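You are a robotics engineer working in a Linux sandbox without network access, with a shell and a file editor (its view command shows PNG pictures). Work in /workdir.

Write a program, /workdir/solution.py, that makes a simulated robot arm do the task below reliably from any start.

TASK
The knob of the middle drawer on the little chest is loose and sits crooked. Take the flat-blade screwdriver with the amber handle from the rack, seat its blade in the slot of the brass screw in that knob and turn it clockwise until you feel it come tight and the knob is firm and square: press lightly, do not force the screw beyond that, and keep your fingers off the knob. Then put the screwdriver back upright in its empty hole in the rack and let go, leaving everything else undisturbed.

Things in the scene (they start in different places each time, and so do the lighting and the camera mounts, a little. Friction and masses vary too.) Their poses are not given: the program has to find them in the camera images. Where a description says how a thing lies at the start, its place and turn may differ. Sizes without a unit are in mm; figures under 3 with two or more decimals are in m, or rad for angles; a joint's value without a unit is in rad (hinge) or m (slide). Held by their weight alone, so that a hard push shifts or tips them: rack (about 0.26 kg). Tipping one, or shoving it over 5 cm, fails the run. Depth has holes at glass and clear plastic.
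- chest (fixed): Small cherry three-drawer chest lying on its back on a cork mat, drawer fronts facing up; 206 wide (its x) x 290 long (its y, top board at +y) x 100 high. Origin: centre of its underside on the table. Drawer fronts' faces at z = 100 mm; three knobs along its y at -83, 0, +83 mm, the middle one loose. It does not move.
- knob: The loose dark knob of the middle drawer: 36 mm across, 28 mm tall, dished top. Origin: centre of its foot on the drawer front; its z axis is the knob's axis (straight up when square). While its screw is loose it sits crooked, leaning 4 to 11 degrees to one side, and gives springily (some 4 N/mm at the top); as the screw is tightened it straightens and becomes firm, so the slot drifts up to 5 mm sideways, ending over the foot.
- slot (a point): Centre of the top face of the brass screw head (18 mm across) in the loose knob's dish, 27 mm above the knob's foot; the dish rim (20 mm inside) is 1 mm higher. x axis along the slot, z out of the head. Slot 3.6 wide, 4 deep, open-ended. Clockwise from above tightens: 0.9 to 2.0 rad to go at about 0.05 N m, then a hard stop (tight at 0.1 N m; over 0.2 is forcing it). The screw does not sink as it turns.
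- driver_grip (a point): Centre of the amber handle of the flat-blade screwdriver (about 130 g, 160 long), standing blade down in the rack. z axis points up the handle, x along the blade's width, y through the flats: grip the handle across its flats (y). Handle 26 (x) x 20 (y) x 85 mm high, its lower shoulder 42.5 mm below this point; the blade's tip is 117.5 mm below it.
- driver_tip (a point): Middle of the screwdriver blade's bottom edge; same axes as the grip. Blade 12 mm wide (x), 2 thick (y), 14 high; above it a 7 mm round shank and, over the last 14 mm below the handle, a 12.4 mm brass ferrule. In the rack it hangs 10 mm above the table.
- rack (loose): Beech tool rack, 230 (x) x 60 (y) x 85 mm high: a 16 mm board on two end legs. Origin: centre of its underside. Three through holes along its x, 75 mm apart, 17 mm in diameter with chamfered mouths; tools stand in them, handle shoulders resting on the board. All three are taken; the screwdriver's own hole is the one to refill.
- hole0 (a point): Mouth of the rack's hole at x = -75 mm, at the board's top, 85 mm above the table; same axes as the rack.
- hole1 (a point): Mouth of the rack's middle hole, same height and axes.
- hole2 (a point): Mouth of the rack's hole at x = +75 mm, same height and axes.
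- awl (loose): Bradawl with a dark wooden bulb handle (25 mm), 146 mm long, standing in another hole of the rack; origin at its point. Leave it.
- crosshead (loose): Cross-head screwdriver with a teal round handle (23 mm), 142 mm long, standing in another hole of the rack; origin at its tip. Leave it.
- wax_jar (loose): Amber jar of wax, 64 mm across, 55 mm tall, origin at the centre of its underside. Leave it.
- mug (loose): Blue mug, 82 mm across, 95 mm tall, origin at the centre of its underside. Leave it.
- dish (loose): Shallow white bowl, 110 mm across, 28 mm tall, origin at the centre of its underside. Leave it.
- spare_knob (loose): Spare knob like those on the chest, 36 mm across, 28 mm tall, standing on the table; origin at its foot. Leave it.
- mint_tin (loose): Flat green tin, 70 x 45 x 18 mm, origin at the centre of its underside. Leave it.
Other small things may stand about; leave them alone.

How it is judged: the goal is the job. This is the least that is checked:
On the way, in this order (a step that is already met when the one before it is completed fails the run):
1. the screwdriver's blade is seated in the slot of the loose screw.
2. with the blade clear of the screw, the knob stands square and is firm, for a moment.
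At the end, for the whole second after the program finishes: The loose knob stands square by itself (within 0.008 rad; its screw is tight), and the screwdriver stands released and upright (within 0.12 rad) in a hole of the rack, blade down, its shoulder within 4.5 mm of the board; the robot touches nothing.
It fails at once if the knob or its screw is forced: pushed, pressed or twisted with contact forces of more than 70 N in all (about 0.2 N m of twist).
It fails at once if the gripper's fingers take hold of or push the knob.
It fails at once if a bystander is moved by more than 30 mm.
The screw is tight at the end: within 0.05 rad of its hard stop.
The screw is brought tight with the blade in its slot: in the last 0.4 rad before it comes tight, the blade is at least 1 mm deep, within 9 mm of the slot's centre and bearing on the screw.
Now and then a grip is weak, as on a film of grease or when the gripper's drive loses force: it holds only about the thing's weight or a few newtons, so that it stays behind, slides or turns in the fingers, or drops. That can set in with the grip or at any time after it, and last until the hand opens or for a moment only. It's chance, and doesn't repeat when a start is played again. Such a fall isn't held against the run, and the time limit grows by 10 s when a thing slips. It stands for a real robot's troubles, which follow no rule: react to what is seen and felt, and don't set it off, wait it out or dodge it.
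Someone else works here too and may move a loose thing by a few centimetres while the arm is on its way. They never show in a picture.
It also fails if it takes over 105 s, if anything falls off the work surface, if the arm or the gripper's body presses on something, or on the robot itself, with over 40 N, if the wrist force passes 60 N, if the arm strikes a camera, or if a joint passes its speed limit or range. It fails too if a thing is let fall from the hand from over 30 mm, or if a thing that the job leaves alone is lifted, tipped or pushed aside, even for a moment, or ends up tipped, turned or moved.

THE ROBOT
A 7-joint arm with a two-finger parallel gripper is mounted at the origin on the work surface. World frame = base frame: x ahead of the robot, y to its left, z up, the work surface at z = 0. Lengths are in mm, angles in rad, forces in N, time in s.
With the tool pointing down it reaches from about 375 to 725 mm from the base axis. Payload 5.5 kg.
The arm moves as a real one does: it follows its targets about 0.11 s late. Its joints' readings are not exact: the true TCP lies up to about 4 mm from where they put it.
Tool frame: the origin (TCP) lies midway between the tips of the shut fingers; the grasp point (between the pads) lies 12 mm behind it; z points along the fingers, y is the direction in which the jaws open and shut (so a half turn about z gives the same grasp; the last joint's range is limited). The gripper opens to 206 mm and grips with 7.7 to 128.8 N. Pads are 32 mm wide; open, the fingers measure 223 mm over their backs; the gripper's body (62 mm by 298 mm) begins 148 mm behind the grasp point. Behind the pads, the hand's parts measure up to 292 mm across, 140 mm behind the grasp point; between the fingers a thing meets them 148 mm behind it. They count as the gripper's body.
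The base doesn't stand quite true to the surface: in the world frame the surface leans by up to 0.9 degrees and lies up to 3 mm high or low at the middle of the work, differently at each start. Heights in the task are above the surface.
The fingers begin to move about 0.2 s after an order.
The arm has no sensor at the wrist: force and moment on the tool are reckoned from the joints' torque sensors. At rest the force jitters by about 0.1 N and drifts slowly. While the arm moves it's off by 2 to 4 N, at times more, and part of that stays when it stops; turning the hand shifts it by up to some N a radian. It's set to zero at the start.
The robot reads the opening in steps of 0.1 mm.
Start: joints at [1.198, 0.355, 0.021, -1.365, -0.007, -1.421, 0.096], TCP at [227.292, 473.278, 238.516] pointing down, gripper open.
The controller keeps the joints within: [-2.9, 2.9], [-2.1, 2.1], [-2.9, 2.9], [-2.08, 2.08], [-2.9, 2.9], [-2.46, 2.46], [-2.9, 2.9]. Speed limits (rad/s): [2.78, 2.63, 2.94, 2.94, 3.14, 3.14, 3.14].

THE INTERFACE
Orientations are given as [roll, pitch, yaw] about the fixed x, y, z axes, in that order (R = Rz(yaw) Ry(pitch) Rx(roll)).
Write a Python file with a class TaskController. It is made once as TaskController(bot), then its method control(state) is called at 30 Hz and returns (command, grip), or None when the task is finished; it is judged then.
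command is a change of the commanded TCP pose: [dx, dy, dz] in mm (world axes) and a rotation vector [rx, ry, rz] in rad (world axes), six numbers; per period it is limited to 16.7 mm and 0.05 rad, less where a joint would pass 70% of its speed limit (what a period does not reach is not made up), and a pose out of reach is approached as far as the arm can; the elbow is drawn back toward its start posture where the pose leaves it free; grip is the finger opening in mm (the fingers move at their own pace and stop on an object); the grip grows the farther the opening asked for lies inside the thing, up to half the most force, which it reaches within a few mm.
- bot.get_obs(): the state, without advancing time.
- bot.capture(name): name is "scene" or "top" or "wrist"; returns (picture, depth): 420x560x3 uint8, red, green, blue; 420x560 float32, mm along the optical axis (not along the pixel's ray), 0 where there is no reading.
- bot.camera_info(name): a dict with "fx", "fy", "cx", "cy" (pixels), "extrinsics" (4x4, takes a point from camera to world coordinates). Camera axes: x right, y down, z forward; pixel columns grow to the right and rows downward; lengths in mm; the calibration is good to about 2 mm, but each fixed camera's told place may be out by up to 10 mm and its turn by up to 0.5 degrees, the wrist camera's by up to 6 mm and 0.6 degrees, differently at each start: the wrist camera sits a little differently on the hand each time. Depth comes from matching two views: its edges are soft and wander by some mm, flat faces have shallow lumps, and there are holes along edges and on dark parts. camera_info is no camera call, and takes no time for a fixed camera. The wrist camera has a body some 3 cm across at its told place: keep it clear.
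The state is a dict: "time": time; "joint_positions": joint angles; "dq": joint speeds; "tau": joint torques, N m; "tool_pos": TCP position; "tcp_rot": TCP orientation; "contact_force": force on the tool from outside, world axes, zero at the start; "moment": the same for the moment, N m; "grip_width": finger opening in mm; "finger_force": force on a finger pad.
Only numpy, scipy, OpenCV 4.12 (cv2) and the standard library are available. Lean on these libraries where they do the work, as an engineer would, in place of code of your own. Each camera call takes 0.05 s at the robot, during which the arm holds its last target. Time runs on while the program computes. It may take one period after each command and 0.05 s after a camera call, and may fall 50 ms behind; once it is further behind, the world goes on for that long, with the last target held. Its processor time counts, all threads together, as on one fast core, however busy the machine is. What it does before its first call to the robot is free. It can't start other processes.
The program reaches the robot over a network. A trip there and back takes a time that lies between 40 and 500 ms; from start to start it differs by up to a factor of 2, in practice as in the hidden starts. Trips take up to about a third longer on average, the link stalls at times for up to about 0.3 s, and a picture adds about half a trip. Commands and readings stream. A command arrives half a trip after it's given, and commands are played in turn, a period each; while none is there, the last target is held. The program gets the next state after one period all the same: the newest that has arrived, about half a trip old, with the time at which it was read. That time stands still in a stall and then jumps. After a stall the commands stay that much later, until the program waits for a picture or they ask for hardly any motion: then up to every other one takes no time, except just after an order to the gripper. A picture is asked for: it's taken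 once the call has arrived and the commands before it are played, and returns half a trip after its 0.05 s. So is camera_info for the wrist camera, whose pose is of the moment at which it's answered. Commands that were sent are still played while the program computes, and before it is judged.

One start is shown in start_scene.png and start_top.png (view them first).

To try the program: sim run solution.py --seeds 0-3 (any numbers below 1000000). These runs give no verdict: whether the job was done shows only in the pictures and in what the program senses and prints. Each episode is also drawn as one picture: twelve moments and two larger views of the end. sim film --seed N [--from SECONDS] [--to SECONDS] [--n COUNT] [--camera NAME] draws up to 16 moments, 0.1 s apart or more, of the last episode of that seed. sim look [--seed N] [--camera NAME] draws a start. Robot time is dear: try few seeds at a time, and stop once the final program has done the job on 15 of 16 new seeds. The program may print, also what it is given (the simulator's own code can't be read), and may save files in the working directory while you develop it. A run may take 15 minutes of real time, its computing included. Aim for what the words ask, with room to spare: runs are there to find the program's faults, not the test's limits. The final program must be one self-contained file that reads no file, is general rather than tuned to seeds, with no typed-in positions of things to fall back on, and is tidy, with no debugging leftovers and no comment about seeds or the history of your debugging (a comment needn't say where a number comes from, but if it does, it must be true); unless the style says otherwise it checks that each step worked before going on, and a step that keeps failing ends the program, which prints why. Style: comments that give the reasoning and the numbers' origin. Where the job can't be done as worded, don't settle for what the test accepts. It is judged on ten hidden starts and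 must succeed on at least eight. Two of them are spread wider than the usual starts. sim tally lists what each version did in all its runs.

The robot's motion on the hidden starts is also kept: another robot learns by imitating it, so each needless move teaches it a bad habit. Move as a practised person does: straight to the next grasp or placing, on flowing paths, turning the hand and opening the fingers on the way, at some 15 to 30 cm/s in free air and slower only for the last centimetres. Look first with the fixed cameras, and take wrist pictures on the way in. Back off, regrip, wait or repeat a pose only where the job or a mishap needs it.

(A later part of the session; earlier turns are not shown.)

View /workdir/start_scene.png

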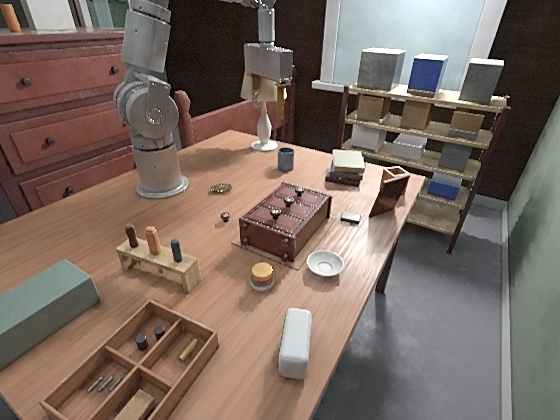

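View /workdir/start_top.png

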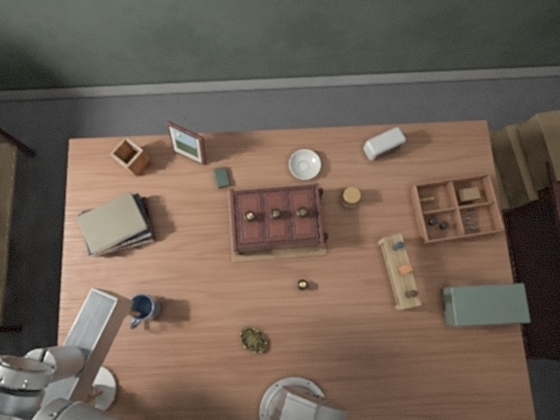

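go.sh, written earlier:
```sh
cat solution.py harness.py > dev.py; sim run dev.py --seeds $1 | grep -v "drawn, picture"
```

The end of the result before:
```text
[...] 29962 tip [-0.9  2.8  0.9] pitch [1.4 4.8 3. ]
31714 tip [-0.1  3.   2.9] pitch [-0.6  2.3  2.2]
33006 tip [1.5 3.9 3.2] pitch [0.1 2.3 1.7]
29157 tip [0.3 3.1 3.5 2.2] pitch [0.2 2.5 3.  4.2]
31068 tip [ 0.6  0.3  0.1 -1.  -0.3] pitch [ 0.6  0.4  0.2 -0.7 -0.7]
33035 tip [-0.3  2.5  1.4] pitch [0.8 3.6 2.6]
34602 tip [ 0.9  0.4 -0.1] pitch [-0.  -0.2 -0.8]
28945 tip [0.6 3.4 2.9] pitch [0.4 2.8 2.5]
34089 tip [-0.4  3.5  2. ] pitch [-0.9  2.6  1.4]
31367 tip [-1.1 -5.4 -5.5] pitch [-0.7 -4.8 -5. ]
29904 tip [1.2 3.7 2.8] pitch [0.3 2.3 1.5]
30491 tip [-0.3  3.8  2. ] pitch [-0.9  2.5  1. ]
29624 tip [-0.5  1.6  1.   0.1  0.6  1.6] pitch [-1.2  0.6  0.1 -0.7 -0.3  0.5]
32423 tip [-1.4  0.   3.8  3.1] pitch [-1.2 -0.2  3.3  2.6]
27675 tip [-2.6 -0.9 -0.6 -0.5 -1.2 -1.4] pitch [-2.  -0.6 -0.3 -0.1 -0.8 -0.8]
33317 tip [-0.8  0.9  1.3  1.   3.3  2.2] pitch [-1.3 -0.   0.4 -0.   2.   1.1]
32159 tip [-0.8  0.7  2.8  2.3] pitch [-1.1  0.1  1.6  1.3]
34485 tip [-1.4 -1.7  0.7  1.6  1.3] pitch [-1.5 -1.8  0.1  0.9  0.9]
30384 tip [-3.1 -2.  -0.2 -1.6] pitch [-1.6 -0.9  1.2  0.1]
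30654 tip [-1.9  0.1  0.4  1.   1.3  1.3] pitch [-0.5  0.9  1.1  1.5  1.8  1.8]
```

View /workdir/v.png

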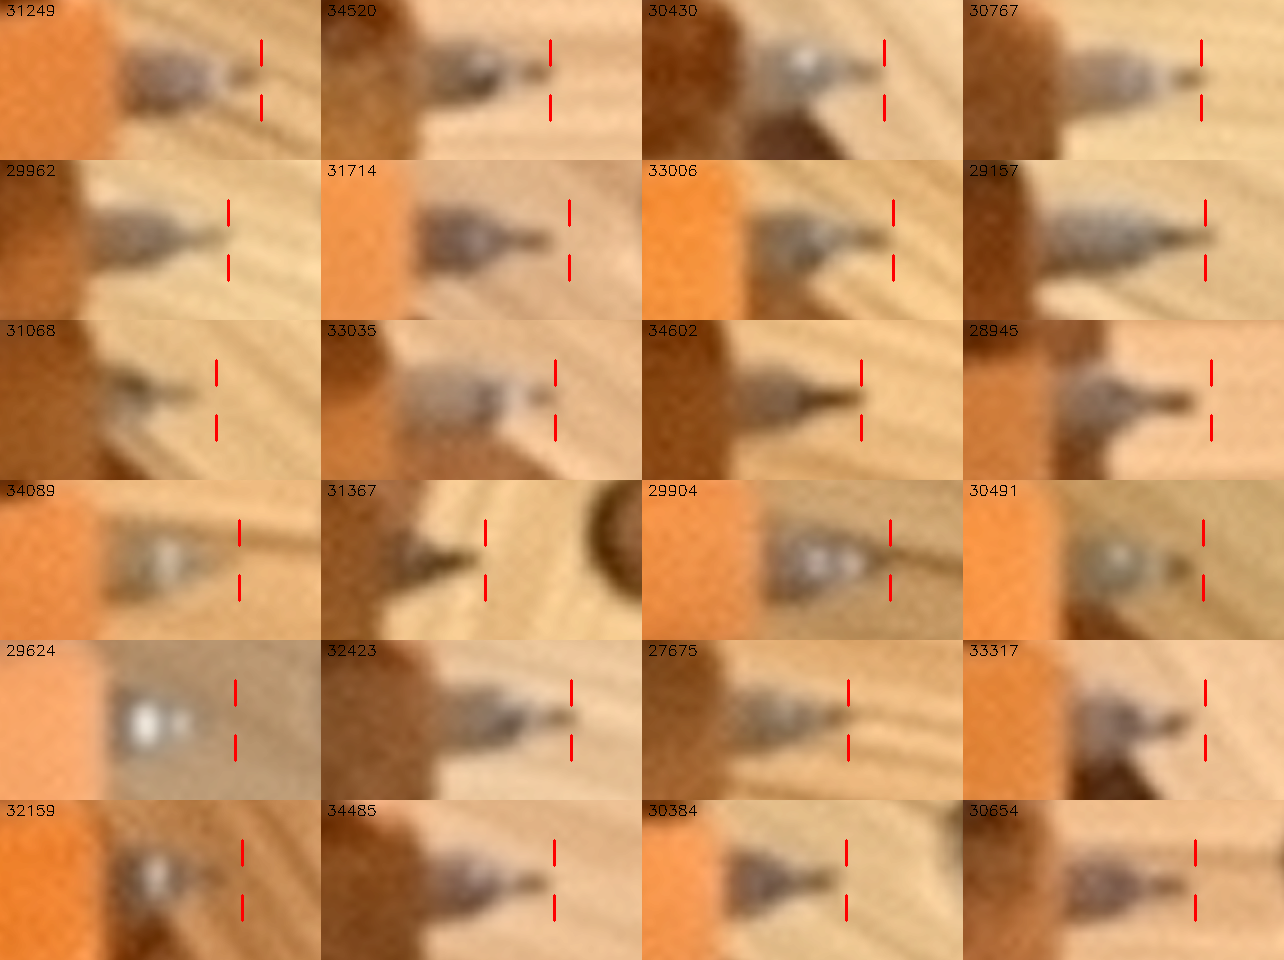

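```bash
cd /workdir && wc -l solution.py && sed -n 1,420p solution.py
```

```bash
cd /workdir && sed -n 420,820p solution.py
```

```bash
cd /workdir && sed -n '820,$p' solution.py; cat harness.py go.sh brief.py
```

```text
981 solution.py
"""Tighten the chest's loose middle knob with the amber screwdriver and put the tool back.

The top camera finds the knobs and the tools roughly. The wrist camera, calibrated on the
hand's own faces, measures the screw, the handle and the hole on the way in. The twist is
felt with the finger pads: the wrist moment about the tool's axis drifts by some 0.3 N m a
radian, far more than the 0.05 N m that tell a tight screw from a running one.

Units are mm, rad, N and s. After the first wrist picture, positions are in the table frame:
the world frame, tilted and lifted so that the work surface is z = 0.
"""
import itertools
from collections import deque

import cv2
import numpy as np
from scipy import ndimage
from scipy.optimize import least_squares
from scipy.spatial.transform import Rotation
from scipy.special import comb, ndtr

cv2.setNumThreads(1)
DT = 1 / 30
UP = np.array([0.0, 0.0, 1.0])

# Sizes from the task description.
DRAWER_Z, HEAD_Z, KNOB_PITCH = 100.0, 127.0, 83.0
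HEAD_RADIUS, SLOT_WIDTH, SLOT_DEPTH = 9.0, 3.6, 4.0
BOARD_Z, HOLE_PITCH, HOLE_RADIUS = 85.0, 75.0, 8.5
DRIVER_LENGTH, HANDLE_LENGTH, HANDLE_THICKNESS = 160.0, 85.0, 20.0
SHAFT_LENGTH = DRIVER_LENGTH - HANDLE_LENGTH
CAP_Z = BOARD_Z + HANDLE_LENGTH

# The grip.
GRIP_DEPTH = 68.0       # fingertips below the handle's top: a long hold, 17 clear of the board
OPEN = 48.0             # 14 spare on each side of the handle
FIRM = 12.0             # far enough inside the handle for the full 64 N
PAD_STIFFNESS = 37.0    # N of pad force per mm asked for inside the handle (measured)
YIELDING = HANDLE_THICKNESS - 7 / PAD_STIFFNESS    # slides at about 15 N: caps a bump felt too late
LIGHT = HANDLE_THICKNESS - 3 / PAD_STIFFNESS
FLOATING = HANDLE_THICKNESS + 1.2                  # only the twist presses the handle on the pads

# Feeling the screw. A floating handle bears on the pads with the edges of its flats, some 25 mm
# apart: the running screw's 0.05 N m shows as 2 N, and the stop adds 22 N a radian (measured).
TIGHT_PAD_FORCE = 3.3   # the commands still under way add about 1.5: some 0.13 N m in the end
TURN_SPEED = 0.16       # at 0.4 rad/s the TCP strays 3 to 4 mm sideways, at 0.2 it does not
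DRIFT_PER_RADIAN = 2.4  # the slot's way to the foot for each radian the screw has to go (measured)
LAG = 0.26              # hand ahead of a running screw: play in slot and pads, and give (measured)
FLANGE_BEHIND = 290.0   # the moment is reported about a point this far behind the TCP (measured)


class Failed(Exception):
    """A step cannot be made to work; the program ends and prints why."""


class Slipped(Exception):
    """The screwdriver is no longer in the hand."""


# ---------------------------------------------------------------------------- geometry

def transform(rotation, position):
    T = np.eye(4)
    T[:3, :3], T[:3, 3] = rotation.as_matrix(), position
    return T


def heading(yaw):
    return np.array([np.cos(yaw), np.sin(yaw), 0.0])


def nearest_half_turn(angle, reference):
    """Slot, blade and jaws look the same after a half turn: take the one nearest `reference`."""
    return reference + (angle - reference + np.pi / 2) % np.pi - np.pi / 2


def bearing(vector):
    return np.arctan2(vector[1], vector[0])


def fit_plane(points, tolerances):
    """Coefficients of z = a x + b y + c, dropping outliers in ever narrower bands."""
    A = np.c_[points[:, :2], np.ones(len(points))]
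    plane = np.array([0.0, 0.0, np.median(points[:, 2])])
    for tolerance in tolerances:
        near = np.abs(A @ plane - points[:, 2]) < tolerance
        plane = np.linalg.lstsq(A[near], points[near, 2], rcond=None)[0]
    return plane


class View:
    """A picture with its camera's pose in some frame; `points` is NaN where depth is missing."""

    def __init__(self, picture, depth, lens, pose):
        self.picture, self.depth, self.lens, self.pose = picture, depth, lens, pose
        v, u = np.indices(depth.shape, dtype=np.float32)
        z = np.where(depth > 0, depth, np.float32(np.nan))
        rays = cv2.merge([(u - np.float32(lens["cx"])) / np.float32(lens["fx"]) * z,
                          (v - np.float32(lens["cy"])) / np.float32(lens["fy"]) * z, z])
        self.points = cv2.transform(rays, pose[:3])

    def moved(self, T):
        return View(self.picture, self.depth, self.lens, T @ self.pose)

    def plan(self, centre, half, step):
        """Resample onto a level square about `centre`: (colour, height seen, x, y offsets)."""
        x, y = np.meshgrid(*2 * [np.arange(-half, half + step / 2, step)])
        c = (np.dstack([x, y, 0 * x]) + centre - self.pose[:3, 3]) @ self.pose[:3, :3]
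        u = (c[..., 0] / c[..., 2] * self.lens["fx"] + self.lens["cx"]).astype(np.float32)
        v = (c[..., 1] / c[..., 2] * self.lens["fy"] + self.lens["cy"]).astype(np.float32)
        colour = cv2.remap(self.picture, u, v, cv2.INTER_CUBIC).astype(np.float32)
        height = cv2.remap(np.ascontiguousarray(self.points[..., 2]), u, v, cv2.INTER_NEAREST,
                           borderValue=np.nan)
        return colour, height, x, y


def disc(inner, outer, step=1.0):
    """A filter kernel that averages over a ring."""
    r = np.hypot(*np.meshgrid(*2 * [np.arange(-outer, outer + step / 2, step)]))
    ring = ((r >= inner) & (r <= outer)).astype(np.float32)
    return ring / ring.sum()


# -------------------------------------------------------------------------- perception

def survey(view):
    """From the top camera: the three knobs in order, the amber handle and the rack's yaw.

    Knobs (128 high) and handles (150 to 170) stand out as small peaks, in rows of three.
    """
    P = view.points
    reach = np.hypot(P[..., 0], P[..., 1])
    bench = (reach > 200) & (reach < 900) & (P[..., 0] > 0)
    a, b, c = fit_plane(P[bench & (np.abs(P[..., 2]) < 40)][::7], (20, 10, 5))
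    height = P[..., 2] - (a * P[..., 0] + b * P[..., 1] + c)
    labels, _ = ndimage.label(bench & (height > 114) & (height < 200))
    knobs, handles = [], []
    for label, box in enumerate(ndimage.find_objects(labels), 1):
        blob = labels[box] == label
        if 8 <= blob.sum() <= 300:
            top = blob & (height[box] >= np.median(height[box][blob]))
            red, _, blue = np.median(view.picture[box][top], axis=0)
            peak = np.r_[P[box][top, :2].mean(0), red - blue]
            (knobs if np.percentile(height[box][blob], 90) < 137 else handles).append(peak)

    def row(peaks, pitch):
        def misfit(three):
            first, middle, last = (p[:2] for p in three)
            return (np.linalg.norm((first + last) / 2 - middle)
                    + abs(np.linalg.norm(last - first) - 2 * pitch))
        best = min(itertools.permutations(peaks, 3), key=misfit, default=None)
        return np.array(best) if best is not None and misfit(best) < 30 else None

    knobs, handles = row(knobs, KNOB_PITCH), row(handles, HOLE_PITCH)
    if knobs is None or handles is None:
        return None
    amber = handles[np.argmax(handles[:, 2])]
    return (np.c_[knobs[:, :2], [HEAD_Z] * 3], np.r_[amber[:2], CAP_Z],
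            bearing(handles[2] - handles[0]))


def hand_correction(view, opening):
    """The motion that lays the empty hand, as seen in the tool frame, onto its known faces.

    The body's side is at x = 31 and the fingers' edges at x = 16 (half of the given widths);
    the pads are at half the opening, and the fingers above them 2.5 farther out (measured).
    An error along z is left: it cancels, as tool and screw are measured by the same camera.
    """
    Q = view.points[view.points[..., 2] < 0].astype(float)
    Q = Q[(Q[:, 2] > -140) | (np.arange(len(Q)) % 25 == 0)]    # thin out the near, dense body
    x, y, z = Q.T
    pads = (z > -75) & (z < -15) & (x > -15) & (x < 5)
    D = np.eye(4)
    D[0, 3] = 31 - np.median(x[z < -175])
    D[1, 3] = -(np.median(y[pads & (y > 0)]) + np.median(y[pads & (y < 0)])) / 2
    for tolerance in (2.0, 1.0, 0.8):
        P = Q @ D[:3, :3].T + D[:3, 3]
        x, y, z = P.T
        outside = np.abs(y) - opening / 2
        faces = [((z < -175) & (np.abs(y) < 45), 0, 31 - x),
                 ((z > -115) & (z < -20) & (outside > 4) & (outside < 7.5), 0, 16 - x),
                 ((z > -75) & (z < -15) & (x > -8) & (x < 10), 1, np.sign(y) * (0.1 - outside)),
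                 ((z > -135) & (z < -92) & (x < 11), 1, np.sign(y) * (2.6 - outside))]
        rows, gaps = [], []
        for on_face, axis, gap in faces:
            on_face &= np.abs(gap) < tolerance
            normal = np.eye(3)[axis]
            rows.append(np.c_[np.tile(normal[:2], (on_face.sum(), 1)), np.cross(P[on_face], normal)])
            gaps.append(gap[on_face])
        s = np.linalg.lstsq(np.vstack(rows), np.concatenate(gaps), rcond=None)[0]
        D = transform(Rotation.from_rotvec(s[2:]), [s[0], s[1], 0]) @ D
    return D


def table_frame(view, knob):
    """World-to-table transform, from the plane of the drawer fronts around the knob."""
    P = view.points[::2, ::2].reshape(-1, 3)
    P = P[(np.linalg.norm(P[:, :2] - knob[:2], axis=1) < 130) & (np.abs(P[:, 2] - DRAWER_Z) < 15)]
    if len(P) < 1000:
        raise Failed("the wrist camera does not see the chest")
    a, b, c = fit_plane(P.astype(float), (6, 3, 1.5))
    rotation = Rotation.align_vectors([UP], [[-a, -b, 1.0]])[0]
    on_plane = np.r_[knob[:2], a * knob[0] + b * knob[1] + c]
    return transform(rotation, np.r_[knob[:2], DRAWER_Z] - rotation.apply(on_plane))


def find_screw(view, guess, radius, blade=None):
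    """Centre of the brass head within `radius` of `guess`, and its slot's yaw; or None.

    `blade` = (tip, yaw) says where the held screwdriver hides part of the head.
    """
    def brassiness(centre, half, step):
        colour, height, x, y = view.plan(centre, half, step)
        seen = ~ndimage.binary_dilation(height > centre[2] + 25, iterations=int(1.5 / step))
        if blade is not None:
            tip, yaw = blade
            eye = view.pose[:3, 3]
            shade = eye + (tip - eye) * (eye[2] - centre[2]) / (eye[2] - tip[2]) - centre
            along = (x - shade[0]) * np.cos(yaw) + (y - shade[1]) * np.sin(yaw)
            across = (y - shade[1]) * np.cos(yaw) - (x - shade[0]) * np.sin(yaw)
            seen &= np.abs(across) > np.select([along < 3, along < 8], [5.5, 2.5], -1)
        return colour @ np.float32([1, 1, -1.3]), height, seen, x, y

    # Roughly: a bright disc inside the knob's dark ring.
    brass, _, seen, x, y = brassiness(guess, radius + 17, 1.0)

    def mean(kernel):
        weight = seen.astype(np.float32)
        return cv2.filter2D(brass * weight, -1, kernel) / (cv2.filter2D(weight, -1, kernel) + 0.05)
    contrast = np.where(np.hypot(x, y) <= radius, mean(disc(0, 8)) - 2 * mean(disc(11, 16)), -np.inf)
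    best = np.argmax(contrast)
    centre = guess + [x.flat[best], y.flat[best], 0]

    # Finely: a disc with a band across it. The band's shading depends on the light, so it is free.
    _, height, seen, x, y = brassiness(centre, 8, 1.0)
    on_head = seen & (np.hypot(x, y) < 8) & (np.abs(height - centre[2]) < 10)
    if on_head.sum() < 40:
        return None
    centre[2] = np.percentile(height[on_head], 60)     # the slot pulls the median down
    brass, _, seen, x, y = brassiness(centre, 12, 0.6)
    seen &= np.hypot(x, y) < 12
    brass, x, y = brass[seen], x[seen], y[seen]

    def misfit(p):
        dx, dy, yaw, size = x - p[0], y - p[1], p[2], p[3]
        along, across = dx * np.cos(yaw) + dy * np.sin(yaw), dy * np.cos(yaw) - dx * np.sin(yaw)
        head = ndtr((size - np.hypot(dx, dy)) / 0.8)
        band = head * ndtr((SLOT_WIDTH / 2 - np.abs(across)) / 0.8)
        A = np.c_[np.ones_like(x), head, band, band * across, band * along, band * along ** 2]
        return A @ np.linalg.solve(A.T @ A + 1e-6 * np.eye(6), A.T @ brass) - brass

    yaw = min(np.arange(0, np.pi, 0.2), key=lambda a: np.sum(misfit([0, 0, a, HEAD_RADIUS]) ** 2))
    fit = least_squares(misfit, [0, 0, yaw, HEAD_RADIUS], x_scale=[1, 1, 0.1, 1], max_nfev=10)
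    if np.var(fit.fun) > 0.25 * np.var(brass) or abs(fit.x[3] - HEAD_RADIUS) > 1.3:
        return None
    return centre + [fit.x[0], fit.x[1], 0], fit.x[2]


def find_handle(view, guess, radius):
    """Centre of the amber handle's top, standing in the rack, and its yaw; or None."""
    P, colour = view.points, view.picture.astype(np.int16)
    # The other two handles end 15 lower or more, and neither is this orange.
    cap = ((np.abs(P[..., 2] - CAP_Z) < 9) & (colour[..., 0] - colour[..., 2] > 0.3 * colour[..., 0])
           & (np.hypot(P[..., 0] - guess[0], P[..., 1] - guess[1]) < radius))
    # Next to the fingers, keep only what is flat: their edges cross this height steeply.
    filled = np.nan_to_num(P[..., 2], nan=CAP_Z)
    cap &= cv2.morphologyEx(filled, cv2.MORPH_GRADIENT, np.ones((5, 5))) < 4.5
    labels, count = ndimage.label(cap)
    if count == 0:
        return None
    blob = P[labels == 1 + np.argmax(np.bincount(labels.ravel())[1:])]
    if len(blob) < 60:
        return None
    centre = np.r_[blob[:, :2].mean(0), np.median(blob[:, 2])]
    _, height, x, y = view.plan(centre, 16, 0.7)
    flat = (np.abs(height - centre[2]) < 4).ravel()
    x, y = x.ravel(), y.ravel()

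    def misfit(p):
        dx, dy, yaw = x - p[0], y - p[1], p[2]
        along, across = dx * np.cos(yaw) + dy * np.sin(yaw), dy * np.cos(yaw) - dx * np.sin(yaw)
        return ndtr(p[3] - np.abs(along)) * ndtr(p[4] - np.abs(across)) - flat

    # The handle ends in a smaller cap, whose top shows as about 20 x 15 in depth.
    yaw = min(np.arange(0, np.pi, 0.2), key=lambda a: np.sum(misfit([0, 0, a, 10, 7.5]) ** 2))
    p = least_squares(misfit, [0, 0, yaw, 10, 7.5], x_scale=[1, 1, 0.1, 1, 1], max_nfev=10).x
    return centre + [p[0], p[1], 0], p[2] + (np.pi / 2 if p[4] > p[3] else 0)


def find_hole(view, guess, radius):
    """Mouth of the rack's empty hole within `radius` of `guess`; or None."""
    guess = np.r_[guess[:2], BOARD_Z]
    _, height, x, y = view.plan(guess, radius + 22, 1.0)
    board = (np.abs(height - BOARD_Z) < 5).astype(np.float32)
    sunk = (~(height > BOARD_Z - 5)).astype(np.float32)        # deeper, or too dark to read
    inner, around = disc(0, 6), disc(12, 22)
    score = (cv2.filter2D(sunk, -1, inner) + 0.5 * cv2.filter2D(board, -1, around)
             - 2 * cv2.filter2D(sunk, -1, around))
    score[np.hypot(x, y) > radius] = -np.inf
    best = np.argmax(score)
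    if score.flat[best] < 1.0:
        return None
    distance = np.hypot(x - x.flat[best], y - y.flat[best])
    z = np.median(height[(board > 0) & (distance > 12) & (distance < 25)])
    centre = np.r_[guess[:2] + [x.flat[best], y.flat[best]], z]
    _, height, x, y = view.plan(centre, 12, 0.5)
    mouth = ~(height > z - 3) & (np.hypot(x, y) < HOLE_RADIUS + 3.5)
    return centre + [x[mouth].mean(), y[mouth].mean(), 0]


def find_held_driver(view):
    """The blade's tip in the tool frame and the tool's pitch between the pads; or None.

    The pads fix everything else. The camera sees the handle's top and its near narrow side.
    """
    P = view.points.reshape(-1, 3)
    P = P[(np.abs(P[:, 1]) < 5) & (np.abs(P[:, 0]) < 45) & (P[:, 2] > -110) & (P[:, 2] < 75)]
    if len(P) < 200:
        return None
    P = P.astype(float)

    def axes(pitch):
        """Across the handle and down it."""
        return np.array([np.cos(pitch), 0, -np.sin(pitch)]), np.array([np.sin(pitch), 0, np.cos(pitch)])

    pitch = 0.0
    for _ in range(3):
        across, down = axes(pitch)
        u, w = P @ across, P @ down
        top = np.median(w[np.abs(w - np.percentile(w, 20)) < 3])
        # Below 13 the cap has ended; beyond 62 the depth blurs into the background.
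        side = (w > top + 13) & (w < top + 62) & (u > np.median(u[np.abs(w - top) < 3]))
        if side.sum() < 40:
            return None
        slope, offset = np.polyfit(w[side] - top - 35, u[side], 1)
        pitch += np.arctan(slope)
    # A point on the axis, 35 below the top. The side shows 11.4 from it in depth (measured).
    middle = (offset - 11.4) * across + (top + 35) * down

    # The lumps in depth leave the pitch out by up to 0.04; the outline of the shoulder, 48 farther
    # down and 10.9 from the axis (measured), is good to 0.006. Find where amber gives way to the
    # steel shank, then the sharpest edge near there.
    across, down = axes(pitch)
    colour, _, x, y = view.plan(middle + 48 * down + 10.9 * across, 7, 0.25)
    x, y = x[0], np.abs(y[:, 0])
    warmth = ((colour[..., 0] - colour[..., 2]) / (colour.sum(2) + 1))[y <= 2.5].mean(0)
    fall = -ndimage.gaussian_filter1d(warmth, 4, order=1) * (np.abs(x) < 4.5)
    edge = np.linalg.norm(ndimage.gaussian_filter1d(colour[y <= 5.5], 1.5, axis=1, order=1), axis=2).mean(0)
    edge *= np.abs(x - x[np.argmax(fall)]) < 1.6
    weight = np.maximum(edge - 0.6 * edge.max(), 0)
    pitch += weight @ x / weight.sum() / 48
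    return middle + (DRIVER_LENGTH - 35) * axes(pitch)[1], pitch


# ------------------------------------------------------------------------------ the arm

class Arm:
    """Commanded pose, readings and wrist pictures, all in the table frame.

    The methods that move are generators of (command, grip), one per period.
    """
    TURN_RATE = 1.35        # a period allows 1.5 rad/s
    # From a fit of the TCP to the joint angles: the shoulder's height, the wrist centre's distance
    # behind the TCP, and the span between the two with the elbow still bent by 0.4 rad.
    SHOULDER_Z, WRIST_BEHIND, SPAN = 333.0, 469.0, 809.0

    def __init__(self, bot):
        self.bot = bot
        self.frame = np.eye(4)
        self.grip = OPEN
        self.speed = 0.0
        self.recent = deque(maxlen=8)
        self.lens = bot.camera_info("wrist")
        self.state = bot.get_obs()
        self.told_mount = np.linalg.inv(self.pose) @ self.lens["extrinsics"]
        self.corrections = []
        self.yaw = 0.0
        self.aim_from(self.pose)

    def aim_from(self, pose):
        self.position = pose[:3, 3].copy()
        roll, pitch, yaw = Rotation.from_matrix(pose[:3, :3] @ np.diag([1, -1, -1])).as_euler("xyz")
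        self.yaw = self.unwound(yaw)
        self.lean = np.array([roll, pitch])

    def set_frame(self, frame):
        aim = frame @ np.linalg.inv(self.frame) @ transform(self.rotation(self.yaw, self.lean), self.position)
        self.frame = frame
        self.aim_from(aim)

    @staticmethod
    def rotation(yaw, lean):
        return Rotation.from_euler("xyz", [np.pi + lean[0], lean[1], yaw])

    # Readings.

    def sense(self, state):
        self.state = state
        self.recent.append(state)

    @property
    def pose(self):
        return self.frame @ transform(Rotation.from_euler("xyz", self.state["tcp_rot"]), self.state["tool_pos"])

    @property
    def felt_yaw(self):
        return self.unwound(bearing(self.pose[:, 0]))

    def unwound(self, yaw):
        return self.yaw + (yaw - self.yaw + np.pi) % (2 * np.pi) - np.pi

    def mean(self, key, count):
        return np.mean([s[key] for s in list(self.recent)[-count:]], axis=0)

    def look(self, settle, calibrate=False):
        """Rest `settle` seconds and take a wrist picture: views in the table and the tool frame."""
        yield from self.hold(settle)
        picture, depth = self.bot.capture("wrist")
        self.state = self.bot.get_obs()
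        if np.linalg.norm(self.pose[:3, 3] - self.position) > 4.0:
            # Still swinging, or a command was cut short: come to rest and count on from there.
```

```text
            # Still swinging, or a command was cut short: come to rest and count on from there.
            yield from self.hold(0.7)
            picture, depth = self.bot.capture("wrist")
            self.state = self.bot.get_obs()
            if np.linalg.norm(self.pose[:3, 3] - self.position) > 2.0:
                self.aim_from(self.pose)
        if calibrate:
            told = View(picture, depth, self.lens, self.told_mount)
            self.corrections.append(hand_correction(told, self.state["grip_width"]))
        mount = np.mean(self.corrections, axis=0) @ self.told_mount
        in_hand = View(picture, depth, self.lens, mount)
        return in_hand.moved(self.pose), in_hand

    # Motion.

    def overreach(self, position, rotation):
        """How far toward the base this pose must be drawn for the elbow to stay bent."""
        wrist = np.linalg.solve(self.frame, np.r_[position - rotation.apply(self.WRIST_BEHIND * UP), 1])
        return max(np.hypot(*wrist[:2]) - np.sqrt(self.SPAN ** 2 - (wrist[2] - self.SHOULDER_Z) ** 2), 0.0)

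    def step(self, position, yaw, lean=None):
        lean = self.lean if lean is None else lean
        rotation = self.rotation(yaw, lean)
        position = position - self.overreach(position, rotation) * heading(bearing(position))
        turn = (rotation * self.rotation(self.yaw, self.lean).inv()).as_rotvec()
        to_world = self.frame[:3, :3].T
        command = np.r_[to_world @ (position - self.position), to_world @ turn]
        self.position, self.yaw, self.lean = position, yaw, lean
        return command, self.grip

    def hold(self, seconds):
        self.speed = 0.0
        for _ in range(round(seconds / DT)):
            yield self.step(self.position, self.yaw)

    def wait_for(self, condition, seconds):
        """Hold still until `condition()`; False if it has not come in this time."""
        for _ in range(round(seconds / DT)):
            if condition():
                return True
            yield from self.hold(DT)
        return False

    def glide(self, points, yaw=None, pitch=None, speed=280.0, end_speed=0.0, turn=(0.0, 1.0),
              stop=None, acceleration=600.0):
        """Follow the Bezier curve from here over `points`, turning over the share `turn` of the way.

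        Starts at the speed the last move ended with. Returns True if `stop()` cut it short.
        """
        control = np.array([self.position, *points])
        n = len(control) - 1
        u = np.linspace(0, 1, 200)[:, None]
        k = np.arange(n + 1)
        path = (comb(n, k) * u ** k * (1 - u) ** (n - k)) @ control
        ds = np.maximum(np.linalg.norm(np.diff(path, axis=0), axis=1), 1e-3)
        s = np.r_[0, np.cumsum(ds)]

        # Turn at an even rate with eased ends, which takes the least time under a rate limit.
        share = (s / s[-1] - turn[0]) / (turn[1] - turn[0])
        rate = np.clip(np.minimum(share, 1 - share) / 0.2, 0, 1)
        turned = np.r_[0, np.cumsum((rate[1:] + rate[:-1]) * ds)]
        start = np.r_[self.lean, self.yaw]
        end = np.r_[self.lean if pitch is None else (0.0, pitch), self.yaw if yaw is None else yaw]
        angles = start + np.outer(turned / turned[-1], end - start)

        def ramp(v0, way):
            # The second bound is a jerk of 2 m/s^3: sharper starts and stops shake the TCP by some mm.
            return np.minimum(np.sqrt(v0 ** 2 + 2 * acceleration * way), v0 + 21 * way ** (2 / 3))

        # Slow down for bends, early enough, and likewise from a faster move before this one.
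        direction = np.diff(path, axis=0) / ds[:, None]
        bend = np.pad(np.linalg.norm(np.diff(direction, axis=0), axis=1) / ds[1:], 1) + 1e-9
        v2 = np.clip(acceleration / bend, min(speed, 30.0) ** 2, speed ** 2)
        gain = 2 * acceleration * s
        v2 = np.minimum.accumulate(v2 - gain) + gain
        v2 = np.minimum.accumulate((v2 + gain)[::-1])[::-1] - gain
        v = np.min([ramp(self.speed, s), ramp(end_speed, s[-1] - s),
                    np.sqrt(np.maximum(v2, self.speed ** 2 - gain))], axis=0)
        dt = np.maximum(2 * ds / (v[1:] + v[:-1]), np.linalg.norm(np.diff(angles, axis=0), axis=1) / self.TURN_RATE)
        t = np.r_[0, np.cumsum(dt)]
        track = np.c_[path, angles]
        period = t[-1] / np.ceil(t[-1] / DT)
        now, pace, stopped = 0.0, 1.0, False
        while now < t[-1] - 1e-6:
            stopped = stopped or (stop is not None and stop())
            if stopped:     # brake along the path, at 1.2 m/s^2
                pace -= 1200 * DT / max(np.interp(now, t, v), 1.0)
                if pace <= 0:
                    break
            now += pace * period
            row = np.array([np.interp(now, t, column) for column in track.T])
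            yield self.step(row[:3], row[5], row[3:5])
        self.speed = 0.0 if stopped else end_speed
        return stopped


class SideForce:
    """Sideways force on the blade, from the moment: its long lever makes it far quieter than the force.

    The moment's bias turns with the hand, so it is learned from the moves in free air.
    """

    def __init__(self, arm):
        self.arm = arm
        self.samples = []
        self.turning_bias = self.fixed_bias = 0j

    def learn(self):
        x, y, _ = self.arm.state["moment"]
        self.samples.append((np.exp(1j * self.arm.state["tcp_rot"][2]), x + 1j * y))

    def zero(self):
        turn, moment = (np.array(self.samples) - np.mean(self.samples, axis=0)).T
        self.turning_bias = np.vdot(turn, moment) / (np.vdot(turn, turn).real + 3.0)
        self.fixed_bias = 0j
        self.fixed_bias = self.moment(6)

    def moment(self, count):
        x, y, _ = self.arm.mean("moment", count)
        return x + 1j * y - self.turning_bias * np.exp(1j * self.arm.state["tcp_rot"][2]) - self.fixed_bias

    def read(self, reach, count=2):
        """Force on a point `reach` beyond the TCP."""
        moment = self.moment(count) / ((FLANGE_BEHIND + reach) / 1000)
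        return np.array([-moment.imag, moment.real, 0.0])


# ------------------------------------------------------------------------------ the job

class TaskController:
    HOVER = 25.0        # blade above the screw for the last picture
    CREEP = 16.0        # at this even pace the TCP keeps its line; much slower, joints stick in turn
    CARRY_Z = 178.0     # blade's height in transit: the other handles end at about 155

    def __init__(self, bot):
        self.bot = bot
        self.arm = self.side = None
        self.in_free_air = True
        self.job = self.run()

    def control(self, state):
        if self.arm is not None:
            self.arm.sense(state)
            if self.in_free_air:
                self.side.learn()
        try:
            return next(self.job)
        except StopIteration:
            print("Done: the knob is tight and the screwdriver is back in the rack.")
        except Failed as why:
            print(f"Stopped: {why}.")
        return None

    def run(self):
        knobs, handle, rack_yaw = self.look_from_above()
        self.arm = Arm(self.bot)
        self.side = SideForce(self.arm)
        yield from self.inspect_knob(knobs)
        self.hole, self.rack_yaw = handle - HANDLE_LENGTH * UP, rack_yaw
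        self.tight, self.tries = False, 0
        for _ in range(4):
            try:
                yield from self.take_driver()
                while not self.tight and self.may_try_again() and self.well_held():
                    yield from self.work_screw()
                yield from self.put_back()
            except Slipped:
                print("The screwdriver has slipped out of the hand.")
                yield from self.recover_driver()
            if self.tight:
                return
            if not self.may_try_again():
                raise Failed("the screw would not come tight")
        raise Failed("the screwdriver keeps slipping")

    def may_try_again(self):
        # Another try and the way back to the rack must fit into the 105 s.
        return self.tries < 6 and self.arm.state["time"] + self.to_go / TURN_SPEED < 83

    def look_from_above(self):
        lens = self.bot.camera_info("top")
        for _ in range(3):
            found = survey(View(*self.bot.capture("top"), lens, np.array(lens["extrinsics"])))
            if found is not None:
                return found
        raise Failed("the top camera does not show the chest and the rack")

    def inspect_knob(self, knobs):
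        """The chest lies on the way to the rack: measure the slot, the knob's lean and the table's tilt."""
        arm = self.arm
        # Row of knobs across the picture, and far enough ahead that no finger hides one.
        yaw = nearest_half_turn(bearing(knobs[2] - knobs[0]) + np.pi / 2, 0.3)
        spot = np.r_[(knobs[1] - 40 * heading(yaw))[:2], 200.0]
        # The turn waits until the wide hand has left the things near its start.
        yield from arm.glide([spot], yaw, turn=(0.15, 1.0))
        for _ in range(3):
            view, _ = yield from arm.look(0.25, calibrate=True)
            change = table_frame(view, knobs[1])
            arm.set_frame(change @ arm.frame)
            view = view.moved(change)
            middle = find_screw(view, knobs[1], 35)
            if middle is None:
                continue
            outer = [find_screw(view, middle[0] + knob - knobs[1], 16) for knob in knobs[::2]]
            if all(screw is not None for screw in outer):
                break
        else:
            raise Failed("the screws of the three knobs were not found")
        self.slot, self.slot_yaw = middle
        # The loose knob's foot, where the slot will end up, is midway between the two firm knobs.
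        self.drift = ((outer[0][0] + outer[1][0]) / 2 - self.slot) * [1, 1, 0]
        self.to_go = np.clip(np.linalg.norm(self.drift) / DRIFT_PER_RADIAN, 0.9, 2.0)
        print(f"The knob leans by {np.linalg.norm(self.drift):.1f} mm: about {self.to_go:.2f} rad to go.")

    # The screwdriver in the hand.

    def grip_is_firm(self):
        state = self.arm.state
        return state["finger_force"] > 50 and abs(state["grip_width"] - HANDLE_THICKNESS) < 1.0

    def hand_is_empty(self):
        return self.arm.state["grip_width"] < HANDLE_THICKNESS - 3

    def well_held(self):
        """Has the tool slid or swung so little that it can be worked with as it is?"""
        return self.tip[2] < DRIVER_LENGTH - GRIP_DEPTH + 22 and abs(self.pitch) < 0.15

    def look_with_driver(self, settle, untouched=False):
        """A wrist picture, which also tells how the tool now sits between the pads.

        If the tool is `untouched` since the last picture and agrees with it, the two are averaged.
        """
        view, in_hand = yield from self.arm.look(settle)
        found = None if self.hand_is_empty() else find_held_driver(in_hand)
        if found is None:
            raise Slipped
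        tip, pitch = found
        print(f"  in hand {tip.round(1)}, pitch {pitch:.3f} t={self.arm.state['time']:.1f}")
        if untouched and abs(tip[2] - self.tip[2]) < 0.7 and abs(pitch - self.pitch) < 0.03:
            tip, pitch = (tip + self.tip) / 2, (pitch + self.pitch) / 2
        self.tip, self.pitch = tip, pitch
        return view

    def hand_for(self, tip, yaw):
        """Where the TCP must be for the blade's tip to be at `tip`, with the tool upright."""
        return tip - Arm.rotation(yaw, (0.0, self.pitch)).apply(self.tip)

    def felt_tip(self):
        return (self.arm.pose @ np.r_[self.tip, 1])[:3]

    # Taking it from the rack.

    def take_driver(self):
        arm = self.arm
        for _ in range(7):
            home = yield from self.reach_handle()
            if (yield from arm.wait_for(self.grip_is_firm, 1.8)) and (yield from self.draw_out(home)):
                return
            print("The grip is poor: taking hold again.")
            # The tool may have slid in the pads and so meet the board early.
            arm.grip = YIELDING if not self.hand_is_empty() else OPEN
            yield from arm.hold(0.2)
            if arm.position[2] > home[2] + 3:
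                yield from arm.glide([home + 2 * UP], speed=70, acceleration=200)
            yield from self.let_go()
        raise Failed("the screwdriver could not be gripped firmly")

    def reach_handle(self):
        """Bring the open fingers around the handle and order them shut; returns the TCP's place."""
        arm = self.arm
        cap = self.hole + HANDLE_LENGTH * UP
        if arm.position[2] > CAP_Z:
            yaw = self.within_wrist(nearest_half_turn(self.rack_yaw, arm.yaw), cap)
            yield from arm.glide([cap - 20 * heading(yaw) + 35 * UP], yaw, pitch=0.0)
            view, _ = yield from arm.look(0.25, calibrate=True)
            found = find_handle(view, cap, 90)
            if found is None:
                raise Slipped
            cap, yaw = found[0], self.within_wrist(nearest_half_turn(found[1], yaw), cap)
            yield from arm.glide([cap + 20 * UP, cap + 10 * UP, cap - GRIP_DEPTH * UP], yaw,
                                 speed=170, turn=(0.0, 0.5), acceleration=500)
        # A last look between the fingers: the rack may have been moved, and has 2 mm of play.
        view, _ = yield from arm.look(0.3)
        found = find_handle(view, cap, 60)
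        if found is None:
            raise Failed("the handle is not between the fingers")
        cap, yaw = found[0], nearest_half_turn(found[1], arm.yaw)
        # The height stays: a hand still sinking as it grips would press the tool onto the board.
        home = np.r_[cap[:2], arm.position[2]]
        if np.linalg.norm((home - arm.position)[:2]) < 3:
            arm.grip = FIRM     # the fingers take longer to close than this correction takes
        yield from arm.glide([home], yaw, pitch=0.0, speed=60)
        arm.grip = FIRM
        self.hole = cap - HANDLE_LENGTH * UP
        self.tip, self.pitch = np.array([0.0, 0.0, DRIVER_LENGTH - cap[2] + home[2]]), 0.0
        return home

    @staticmethod
    def within_wrist(yaw, place):
        """Add a half turn if the last joint, which ends at 2.9, could not take this yaw there."""
        off = yaw - bearing(place)
        return yaw - np.pi * np.sign(off) if abs(off) > 2.6 else yaw

    def draw_out(self, home):
        """Lift the blade out of its hole. False if it must be set down again while still in its hole."""
        arm = self.arm
        # The blade passes the hole with 2.4 to spare, and would lift the rack if it caught under
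        # the board. The arm holds its line only at an even pace, and a weak grip lets the tool swing.
        if (yield from arm.glide([home + 50 * UP], speed=80, end_speed=80, acceleration=120,
                                 stop=lambda: not self.grip_is_firm())):
            return False
        yield from arm.glide([home + (SHAFT_LENGTH + 4) * UP], speed=80, end_speed=80)
        return True

    def let_go(self):
        arm = self.arm
        arm.grip = OPEN
        if not (yield from arm.wait_for(lambda: arm.state["grip_width"] > HANDLE_THICKNESS + 8, 2.0)):
            raise Failed("the fingers do not open")

    # The screw.

    def work_screw(self):
        """One try at seating the blade and turning the screw tight."""
        arm = self.arm
        yaw = yield from self.hover_over_screw()
        # No rest before this picture: in a pause the elbow's slow swing makes joints reverse and
        # jerk the camera by 1 or 2 mm, while a steady descent only leaves its height a little off.
        view = yield from self.look_with_driver(0.0)
        if not self.well_held():
            return
        self.tries += 1
        found = find_screw(view, self.slot, 10, (self.felt_tip(), yaw))
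        if found is None:
            print("The screw is not seen under the blade.")
            yield from self.withdraw(22)
            return
        # The pose was read some 0.07 s of descent after the picture. The slot's yaw stays that of
        # the earlier picture, in which no blade hid it.
        self.slot = found[0] + 0.07 * self.CREEP * UP
        if not (yield from self.seat_blade()):
            yield from self.withdraw(self.HOVER + 25)
            return
        felt_tight = yield from self.tighten()
        turned = yaw - arm.yaw
        # Up and a little back, so that the blade does not hide the slot.
        yield from self.withdraw(50, back=12)
        view = yield from self.look_with_driver(0.2)

        # Check by eye that the screw went with the blade, as far as its lean foretold.
        expected = self.slot + self.drift * min(1.0, max(turned - LAG, 0) / self.to_go)
        found = find_screw(view, expected, 10, (self.felt_tip(), arm.yaw))
        if found is None:
            slot, done = expected, turned - LAG - 0.13 * felt_tight
        else:
            slot, done = found[0], nearest_half_turn(yaw - found[1], turned / 2)
        print(f"The hand turned {turned:.2f} rad and the screw {done:.2f}. {found is not None} lag {turned - done:.2f} {(slot - self.slot - self.drift).round(1)}")
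        # Against the stop the hand runs some 0.13 farther ahead of the screw than before it.
        self.tight = (felt_tight and turned - done > LAG + 0.05
                      and (done > self.to_go - 0.25 or (self.tries > 1 and done < 0.1)))
        self.drift = self.drift * np.clip(1 - done / self.to_go, 0, 1)
        self.slot, self.slot_yaw, self.to_go = slot, yaw - done, max(self.to_go - done, 0.05)

    def hover_over_screw(self):
        """Carry the blade to just above the slot, turning it into line on the way; returns its yaw."""
        arm = self.arm
        # Of the two yaws that fit, take the nearer one that leaves the last joint room for the turn.
        base = bearing(self.slot)
        yaws = nearest_half_turn(self.slot_yaw, base) + np.pi * np.arange(-1, 2)
        overrun = np.maximum(np.maximum(yaws - base, base - yaws + self.to_go + 0.55) - 2.7, 0)
        yaw = yaws[np.argmin(100 * overrun + np.abs(yaws - arm.yaw))]

        above = self.hand_for(self.slot + (self.HOVER + 14) * UP, yaw)
        route = [above + 6 * UP, above]
        if np.linalg.norm((above - arm.position)[:2]) > 30:     # from the rack: up, over and down
            top = self.CARRY_Z + self.tip[2] + 15
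            route = 2 * [np.r_[arm.position[:2], top]] + 2 * [np.r_[above[:2], top]] + [above]
        was_firm = weakened = False

        def unsafe():
            # A tool that has slid hangs lower and could strike the knob: look before coming down.
            nonlocal was_firm, weakened
            was_firm = was_firm or self.grip_is_firm()
            weakened = weakened or (was_firm and not self.grip_is_firm())
            return self.hand_is_empty() or (weakened and np.linalg.norm(above - arm.position) < 70)

        if (yield from arm.glide(route, yaw, self.pitch, end_speed=self.CREEP, turn=(0.0, 0.93), stop=unsafe)):
            print("The grip has weakened on the way.")
            yield from self.look_with_driver(0.2)
            above = self.hand_for(self.slot + (self.HOVER + 14) * UP, yaw)
            yield from arm.glide([above + 8 * UP, above], yaw, self.pitch, speed=150, end_speed=self.CREEP,
                                 acceleration=300)
        # The arm rings by some mm after a fast move; that dies down during this slow stretch.
        yield from arm.glide([above - 14 * UP], speed=self.CREEP, end_speed=self.CREEP)
        return yaw

    def give_way(self):
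        """This period's sideways step away from what the blade presses on.

        Blade and knob give about 4 N/mm and a reading may be 0.7 s old, so much more than
        0.2 mm/s per N would swing.
```

```text
        0.2 mm/s per N would swing.
        """
        force = self.side.read(self.tip[2])
        return 0.2 * DT * force * min(1.0, 6.0 / (np.linalg.norm(force) + 1e-9))

    def seat_blade(self):
        """Lower the blade until it bears. True if that is on the slot's floor, not on the head."""
        arm = self.arm
        top = self.hand_for(self.slot, arm.yaw)
        arm.speed = self.CREEP
        yield from arm.glide([top + 17 * UP, top + 8 * UP], pitch=self.pitch, speed=self.CREEP, end_speed=self.CREEP)
        arm.grip = YIELDING
        yield from arm.glide([top + UP], speed=self.CREEP, end_speed=self.CREEP)
        self.in_free_air = False
        self.side.zero()
        unloaded = arm.mean("contact_force", 6)[2]
        bearing_for, touched = 0, top[2] - 2 * SLOT_DEPTH
        for _ in range(round(3.0 / DT)):
            # A blade that lands on the slot's edge often slips in a moment later.
            bearing_for = bearing_for + 1 if arm.state["contact_force"][2] - unloaded > 3.0 else 0
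            if bearing_for == 1:
                touched = arm.pose[2, 3]
            if bearing_for >= (2 if top[2] - touched > 1.4 else 12):
                break
            sunk = top[2] - arm.position[2]
            speed = 0.0 if bearing_for or sunk > 2 * SLOT_DEPTH else self.CREEP if sunk < SLOT_DEPTH - 1 else 4.0
            yield arm.step(arm.position + self.give_way() - speed * DT * UP, arm.yaw)
        arm.speed = 0.0
        depth = top[2] - touched
        print(f"The blade came to rest {depth:.1f} mm below the head's top.")
        if not bearing_for or depth < 1.4:
            return False
        # Take back what was ordered before the touch was felt, or the servo goes on pressing.
        arm.grip = LIGHT
        yield from arm.glide([np.r_[arm.position[:2], max(touched - 0.2, arm.position[2])]], speed=15)
        return True

    def tighten(self):
        """Turn clockwise, following the knob as it straightens. True if the pads felt the stop."""
        arm = self.arm
        start, offset = arm.yaw, arm.position - self.hand_for(self.slot, arm.yaw)
        running, over, slack = [], 0, 0
        while start - arm.yaw < self.to_go + LAG + 0.4:
            # Ease the grip only once the twist wedges the handle, so that it never stands free.
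            arm.grip = np.interp(start - arm.yaw, [0.2, 0.52], [LIGHT, FLOATING])
            turned = start - arm.felt_yaw
            left = self.to_go + LAG - turned
            pad = arm.state["finger_force"]
            slack = slack + 1 if pad < 0.4 and turned > 0.25 else 0
            if slack >= 4:
                print("The screw gives no resistance: the blade is not in the slot.")
                return False
            if arm.state["grip_width"] > HANDLE_THICKNESS + 0.3:
                # A stiffer screw raises the limit. A side force pries the pads too, so well before
                # the foretold stop only a clearly higher force counts.
                limit = np.clip(np.median(running or [0]) + 1.2, TIGHT_PAD_FORCE, 4.4) if left < 0.3 else 6.0
                # The stop shows as a knee: 0.8 N in the last 8 readings. A slow rise needs 1 N more.
                steep = pad - arm.recent[0]["finger_force"] > 0.45
                over = over + 1 if pad > limit + (0.0 if steep else 1.0) else 0
                if over >= 2:
                    print(f"  pad {pad:.2f} limit {limit:.2f} running {np.median(running or [0]):.2f} left {left:.2f}")
                    return True
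                if left > 0.2:
                    running.append(pad)
            # When the link stalls, do not turn on blindly.
            yaw = arm.yaw - (TURN_SPEED * DT if arm.felt_yaw - arm.yaw < 0.1 else 0.0)
            # The slow downward feed slides the pads along the handle: a light, steady press.
            offset += self.give_way() - 0.1 * DT * UP * (arm.grip > HANDLE_THICKNESS)
            straightened = np.clip((start - yaw - LAG) / self.to_go, 0, 1)
            yield arm.step(self.hand_for(self.slot + straightened * self.drift, yaw) + offset, yaw)
        return False

    def withdraw(self, height, back=0.0):
        arm = self.arm
        # Straight up, without turning back: a reversal jolts the TCP sideways by some mm. The
        # grip stays yielding until the blade is out.
        clear = arm.position + height * UP
        arm.grip = YIELDING
        yield from arm.hold(0.1)
        yield from arm.glide([arm.position + 5 * UP], speed=40, end_speed=40, acceleration=200)
        arm.grip = FIRM
        yield from arm.glide([clear, clear - back * heading(arm.yaw)], speed=150)
        self.in_free_air = True

    # Putting it back.

    def put_back(self):
        """Stand the tool in its hole and let go. The hole is round, so the hand keeps its yaw."""
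        arm = self.arm
        for attempt in range(4):
            yield from self.sight_hole(untouched=attempt == 0)
            if (yield from self.lower_into_hole()):
                break
            print("The blade met the rack: trying again.")
            yield from arm.glide([self.hand_for(self.hole + 15 * UP, arm.yaw)], speed=80, end_speed=60,
                                 acceleration=150)
            arm.grip = FIRM
        else:
            raise Failed("the screwdriver would not go into its hole")
        yield from self.let_go()
        yield from arm.glide([np.r_[arm.position[:2], CAP_Z + 30]], speed=200, acceleration=500)
        self.in_free_air = True
        view, _ = yield from arm.look(0.15)
        found = find_handle(view, self.hole, 40)
        if found is None:
            raise Slipped
        print(f"  final {(found[0] - self.hole).round(1)}")
        if abs(found[0][2] - HANDLE_LENGTH - self.hole[2]) > 4.0:
            raise Failed("the screwdriver's shoulder is not down on the board")

    def sight_hole(self, untouched):
        """Carry the tool over the rack and find the hole anew, as the rack may have been moved."""
        arm = self.arm
        # The camera looks past the tool at what lies ahead of it, so stop a little short. Near full
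        # reach the hand has to stay on the base's side of the hole, and so must face outward.
        base = bearing(self.hole)
        leeway = 2.5 if np.linalg.norm(self.hole[:2]) < 670 else 1.0
        yaw = np.clip(arm.yaw, base - leeway, base + leeway)
        for short in (12, 65):
            spot = self.hand_for(np.r_[self.hole[:2], self.CARRY_Z] - short * heading(yaw), yaw)
            rise = np.r_[arm.position[:2] * 0.8 + spot[:2] * 0.2, spot[2]]
            yield from arm.glide([rise, spot], yaw, self.pitch, acceleration=450, stop=self.hand_is_empty)
            view = yield from self.look_with_driver(0.4, untouched)
            hole = find_hole(view, self.hole, 70)
            if hole is not None:
                print(f"  hole moved {(hole - self.hole).round(1)}")
                self.hole = hole
                return
        raise Failed("the empty hole was not found")

    def lower_into_hole(self):
        """False if the tool is stopped before its shoulder reaches the board."""
        arm = self.arm
        mouth = self.hand_for(self.hole, arm.yaw)
        yield from arm.glide([mouth + 65 * UP, mouth + 50 * UP, mouth + 22 * UP], pitch=self.pitch,
                             speed=150, end_speed=55, acceleration=250)
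        arm.grip = YIELDING
        self.in_free_air = False
        yield from arm.glide([mouth + 4 * UP], speed=55, end_speed=30, acceleration=60)
        unloaded = arm.mean("contact_force", 8)[2]

        def blocked():
            # A graze on the chamfer is over in 0.1 s and does no harm.
            return min(s["contact_force"][2] for s in list(arm.recent)[-5:]) - unloaded > 5

        # The last 1.5 are left to its weight, so that the rack is not pressed.
        down = mouth - (SHAFT_LENGTH - 1.5) * UP
        if not (yield from arm.glide([mouth - 6 * UP], speed=30, end_speed=30, stop=blocked)):
            if not (yield from arm.glide([down], speed=80, acceleration=130, stop=blocked)):
                return True
        return self.felt_tip()[2] < self.hole[2] - SHAFT_LENGTH + 5

    def recover_driver(self):
        """A tool that slides out over the rack mostly drops back into its hole."""
        arm = self.arm
        arm.grip, self.in_free_air = OPEN, True
        yield from arm.hold(0.3)
        cap = self.hole + HANDLE_LENGTH * UP
        yield from arm.glide([cap - 20 * heading(arm.yaw) + 60 * UP], pitch=0.0)
        view, _ = yield from arm.look(0.25)
        if find_handle(view, cap, 90) is None:
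            raise Failed("the screwdriver has fallen")

import pickle as _pk, sys as _sys
_TC = TaskController
class _Bot:
    def __init__(s,b,pics): s.b=b; s.pics=pics
    def get_obs(s): return s.b.get_obs()
    def camera_info(s,n):
        r=s.b.camera_info(n); s.__dict__['k'+n]=r; return r
    def capture(s,n):
        r=s.b.capture(n); s.pics.append([_sys._getframe(2).f_code.co_name,r[0],r[1],s.__dict__.get('k'+n),s.b.get_obs(),None,None]); return r
_look=Arm.look
def _lk(s,*a,**k):
    nm=_sys._getframe(1).f_code.co_name; r=yield from _look(s,*a,**k); p=s.bot.pics[-1]; p[0]=nm; p[5]=r[0].pose; p[6]=r[1].pose; return r
Arm.look=_lk
class TaskController(_TC):
    def __init__(s,bot):
        s._pics=[]; s._log=[]; super().__init__(_Bot(bot,s._pics))
    def _tag(s):
        g=s.job; n=[]
        while g is not None and hasattr(g,'gi_code'):
            if g.gi_code.co_name not in('glide','hold','run','wait_for','look','_lk'): n.append(g.gi_code.co_name)
            g=g.gi_yieldfrom
        return n[-1] if n else ''
    def control(s,st):
        try: r=super().control(st)
        except Exception:
            import traceback; traceback.print_exc(file=_sys.stdout); r=None
        a=s.arm
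        if a is not None:
            Fi=np.linalg.inv(a.frame)
            s._log.append((dict(st),(Fi@np.r_[a.position,1])[:3],a.yaw,s._tag(),a.grip,s.side.read(90,1) if len(a.recent) else np.zeros(3)))
        if r is None or (np.linalg.norm(st['contact_force'])>35 and len(s._log)%5==0):
            i=int(s.bot.ktop['extrinsics'][0][3]*100); print('id',i)
            w=[round(l[0]['time'],1) for j,l in enumerate(s._log) if j>40 and all(x[4]==12 for x in s._log[j-30:j]) and l[0]['finger_force']<50]
            if w: print('WEAK',w[0],w[-1])
            _pk.dump((s._log,s._pics),open('data/r_%d.pkl'%i,'wb'))
        return r
cat solution.py harness.py > dev.py; sim run dev.py --seeds $1 | grep -v "drawn, picture"
import sys,re
for l in sys.stdin:
    l=l.rstrip()
    if l.startswith('seed'): print('\n'+l.split('(')[0],re.search(r'\(([\d.]+) s',l).group(1),end=' ')
    elif 'peaks' in l: print(l.split(': {')[1],end='\n   ')
    elif 'printed' in l: pass
    else: print(re.sub(r'\s+',' ',l).replace('The ','').replace(' the knob is tight and the screwdriver is back in the rack.','').replace("mm below the head's top",'').replace('blade came to rest','depth').replace('in hand','ih'),end=' |')
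print()
```

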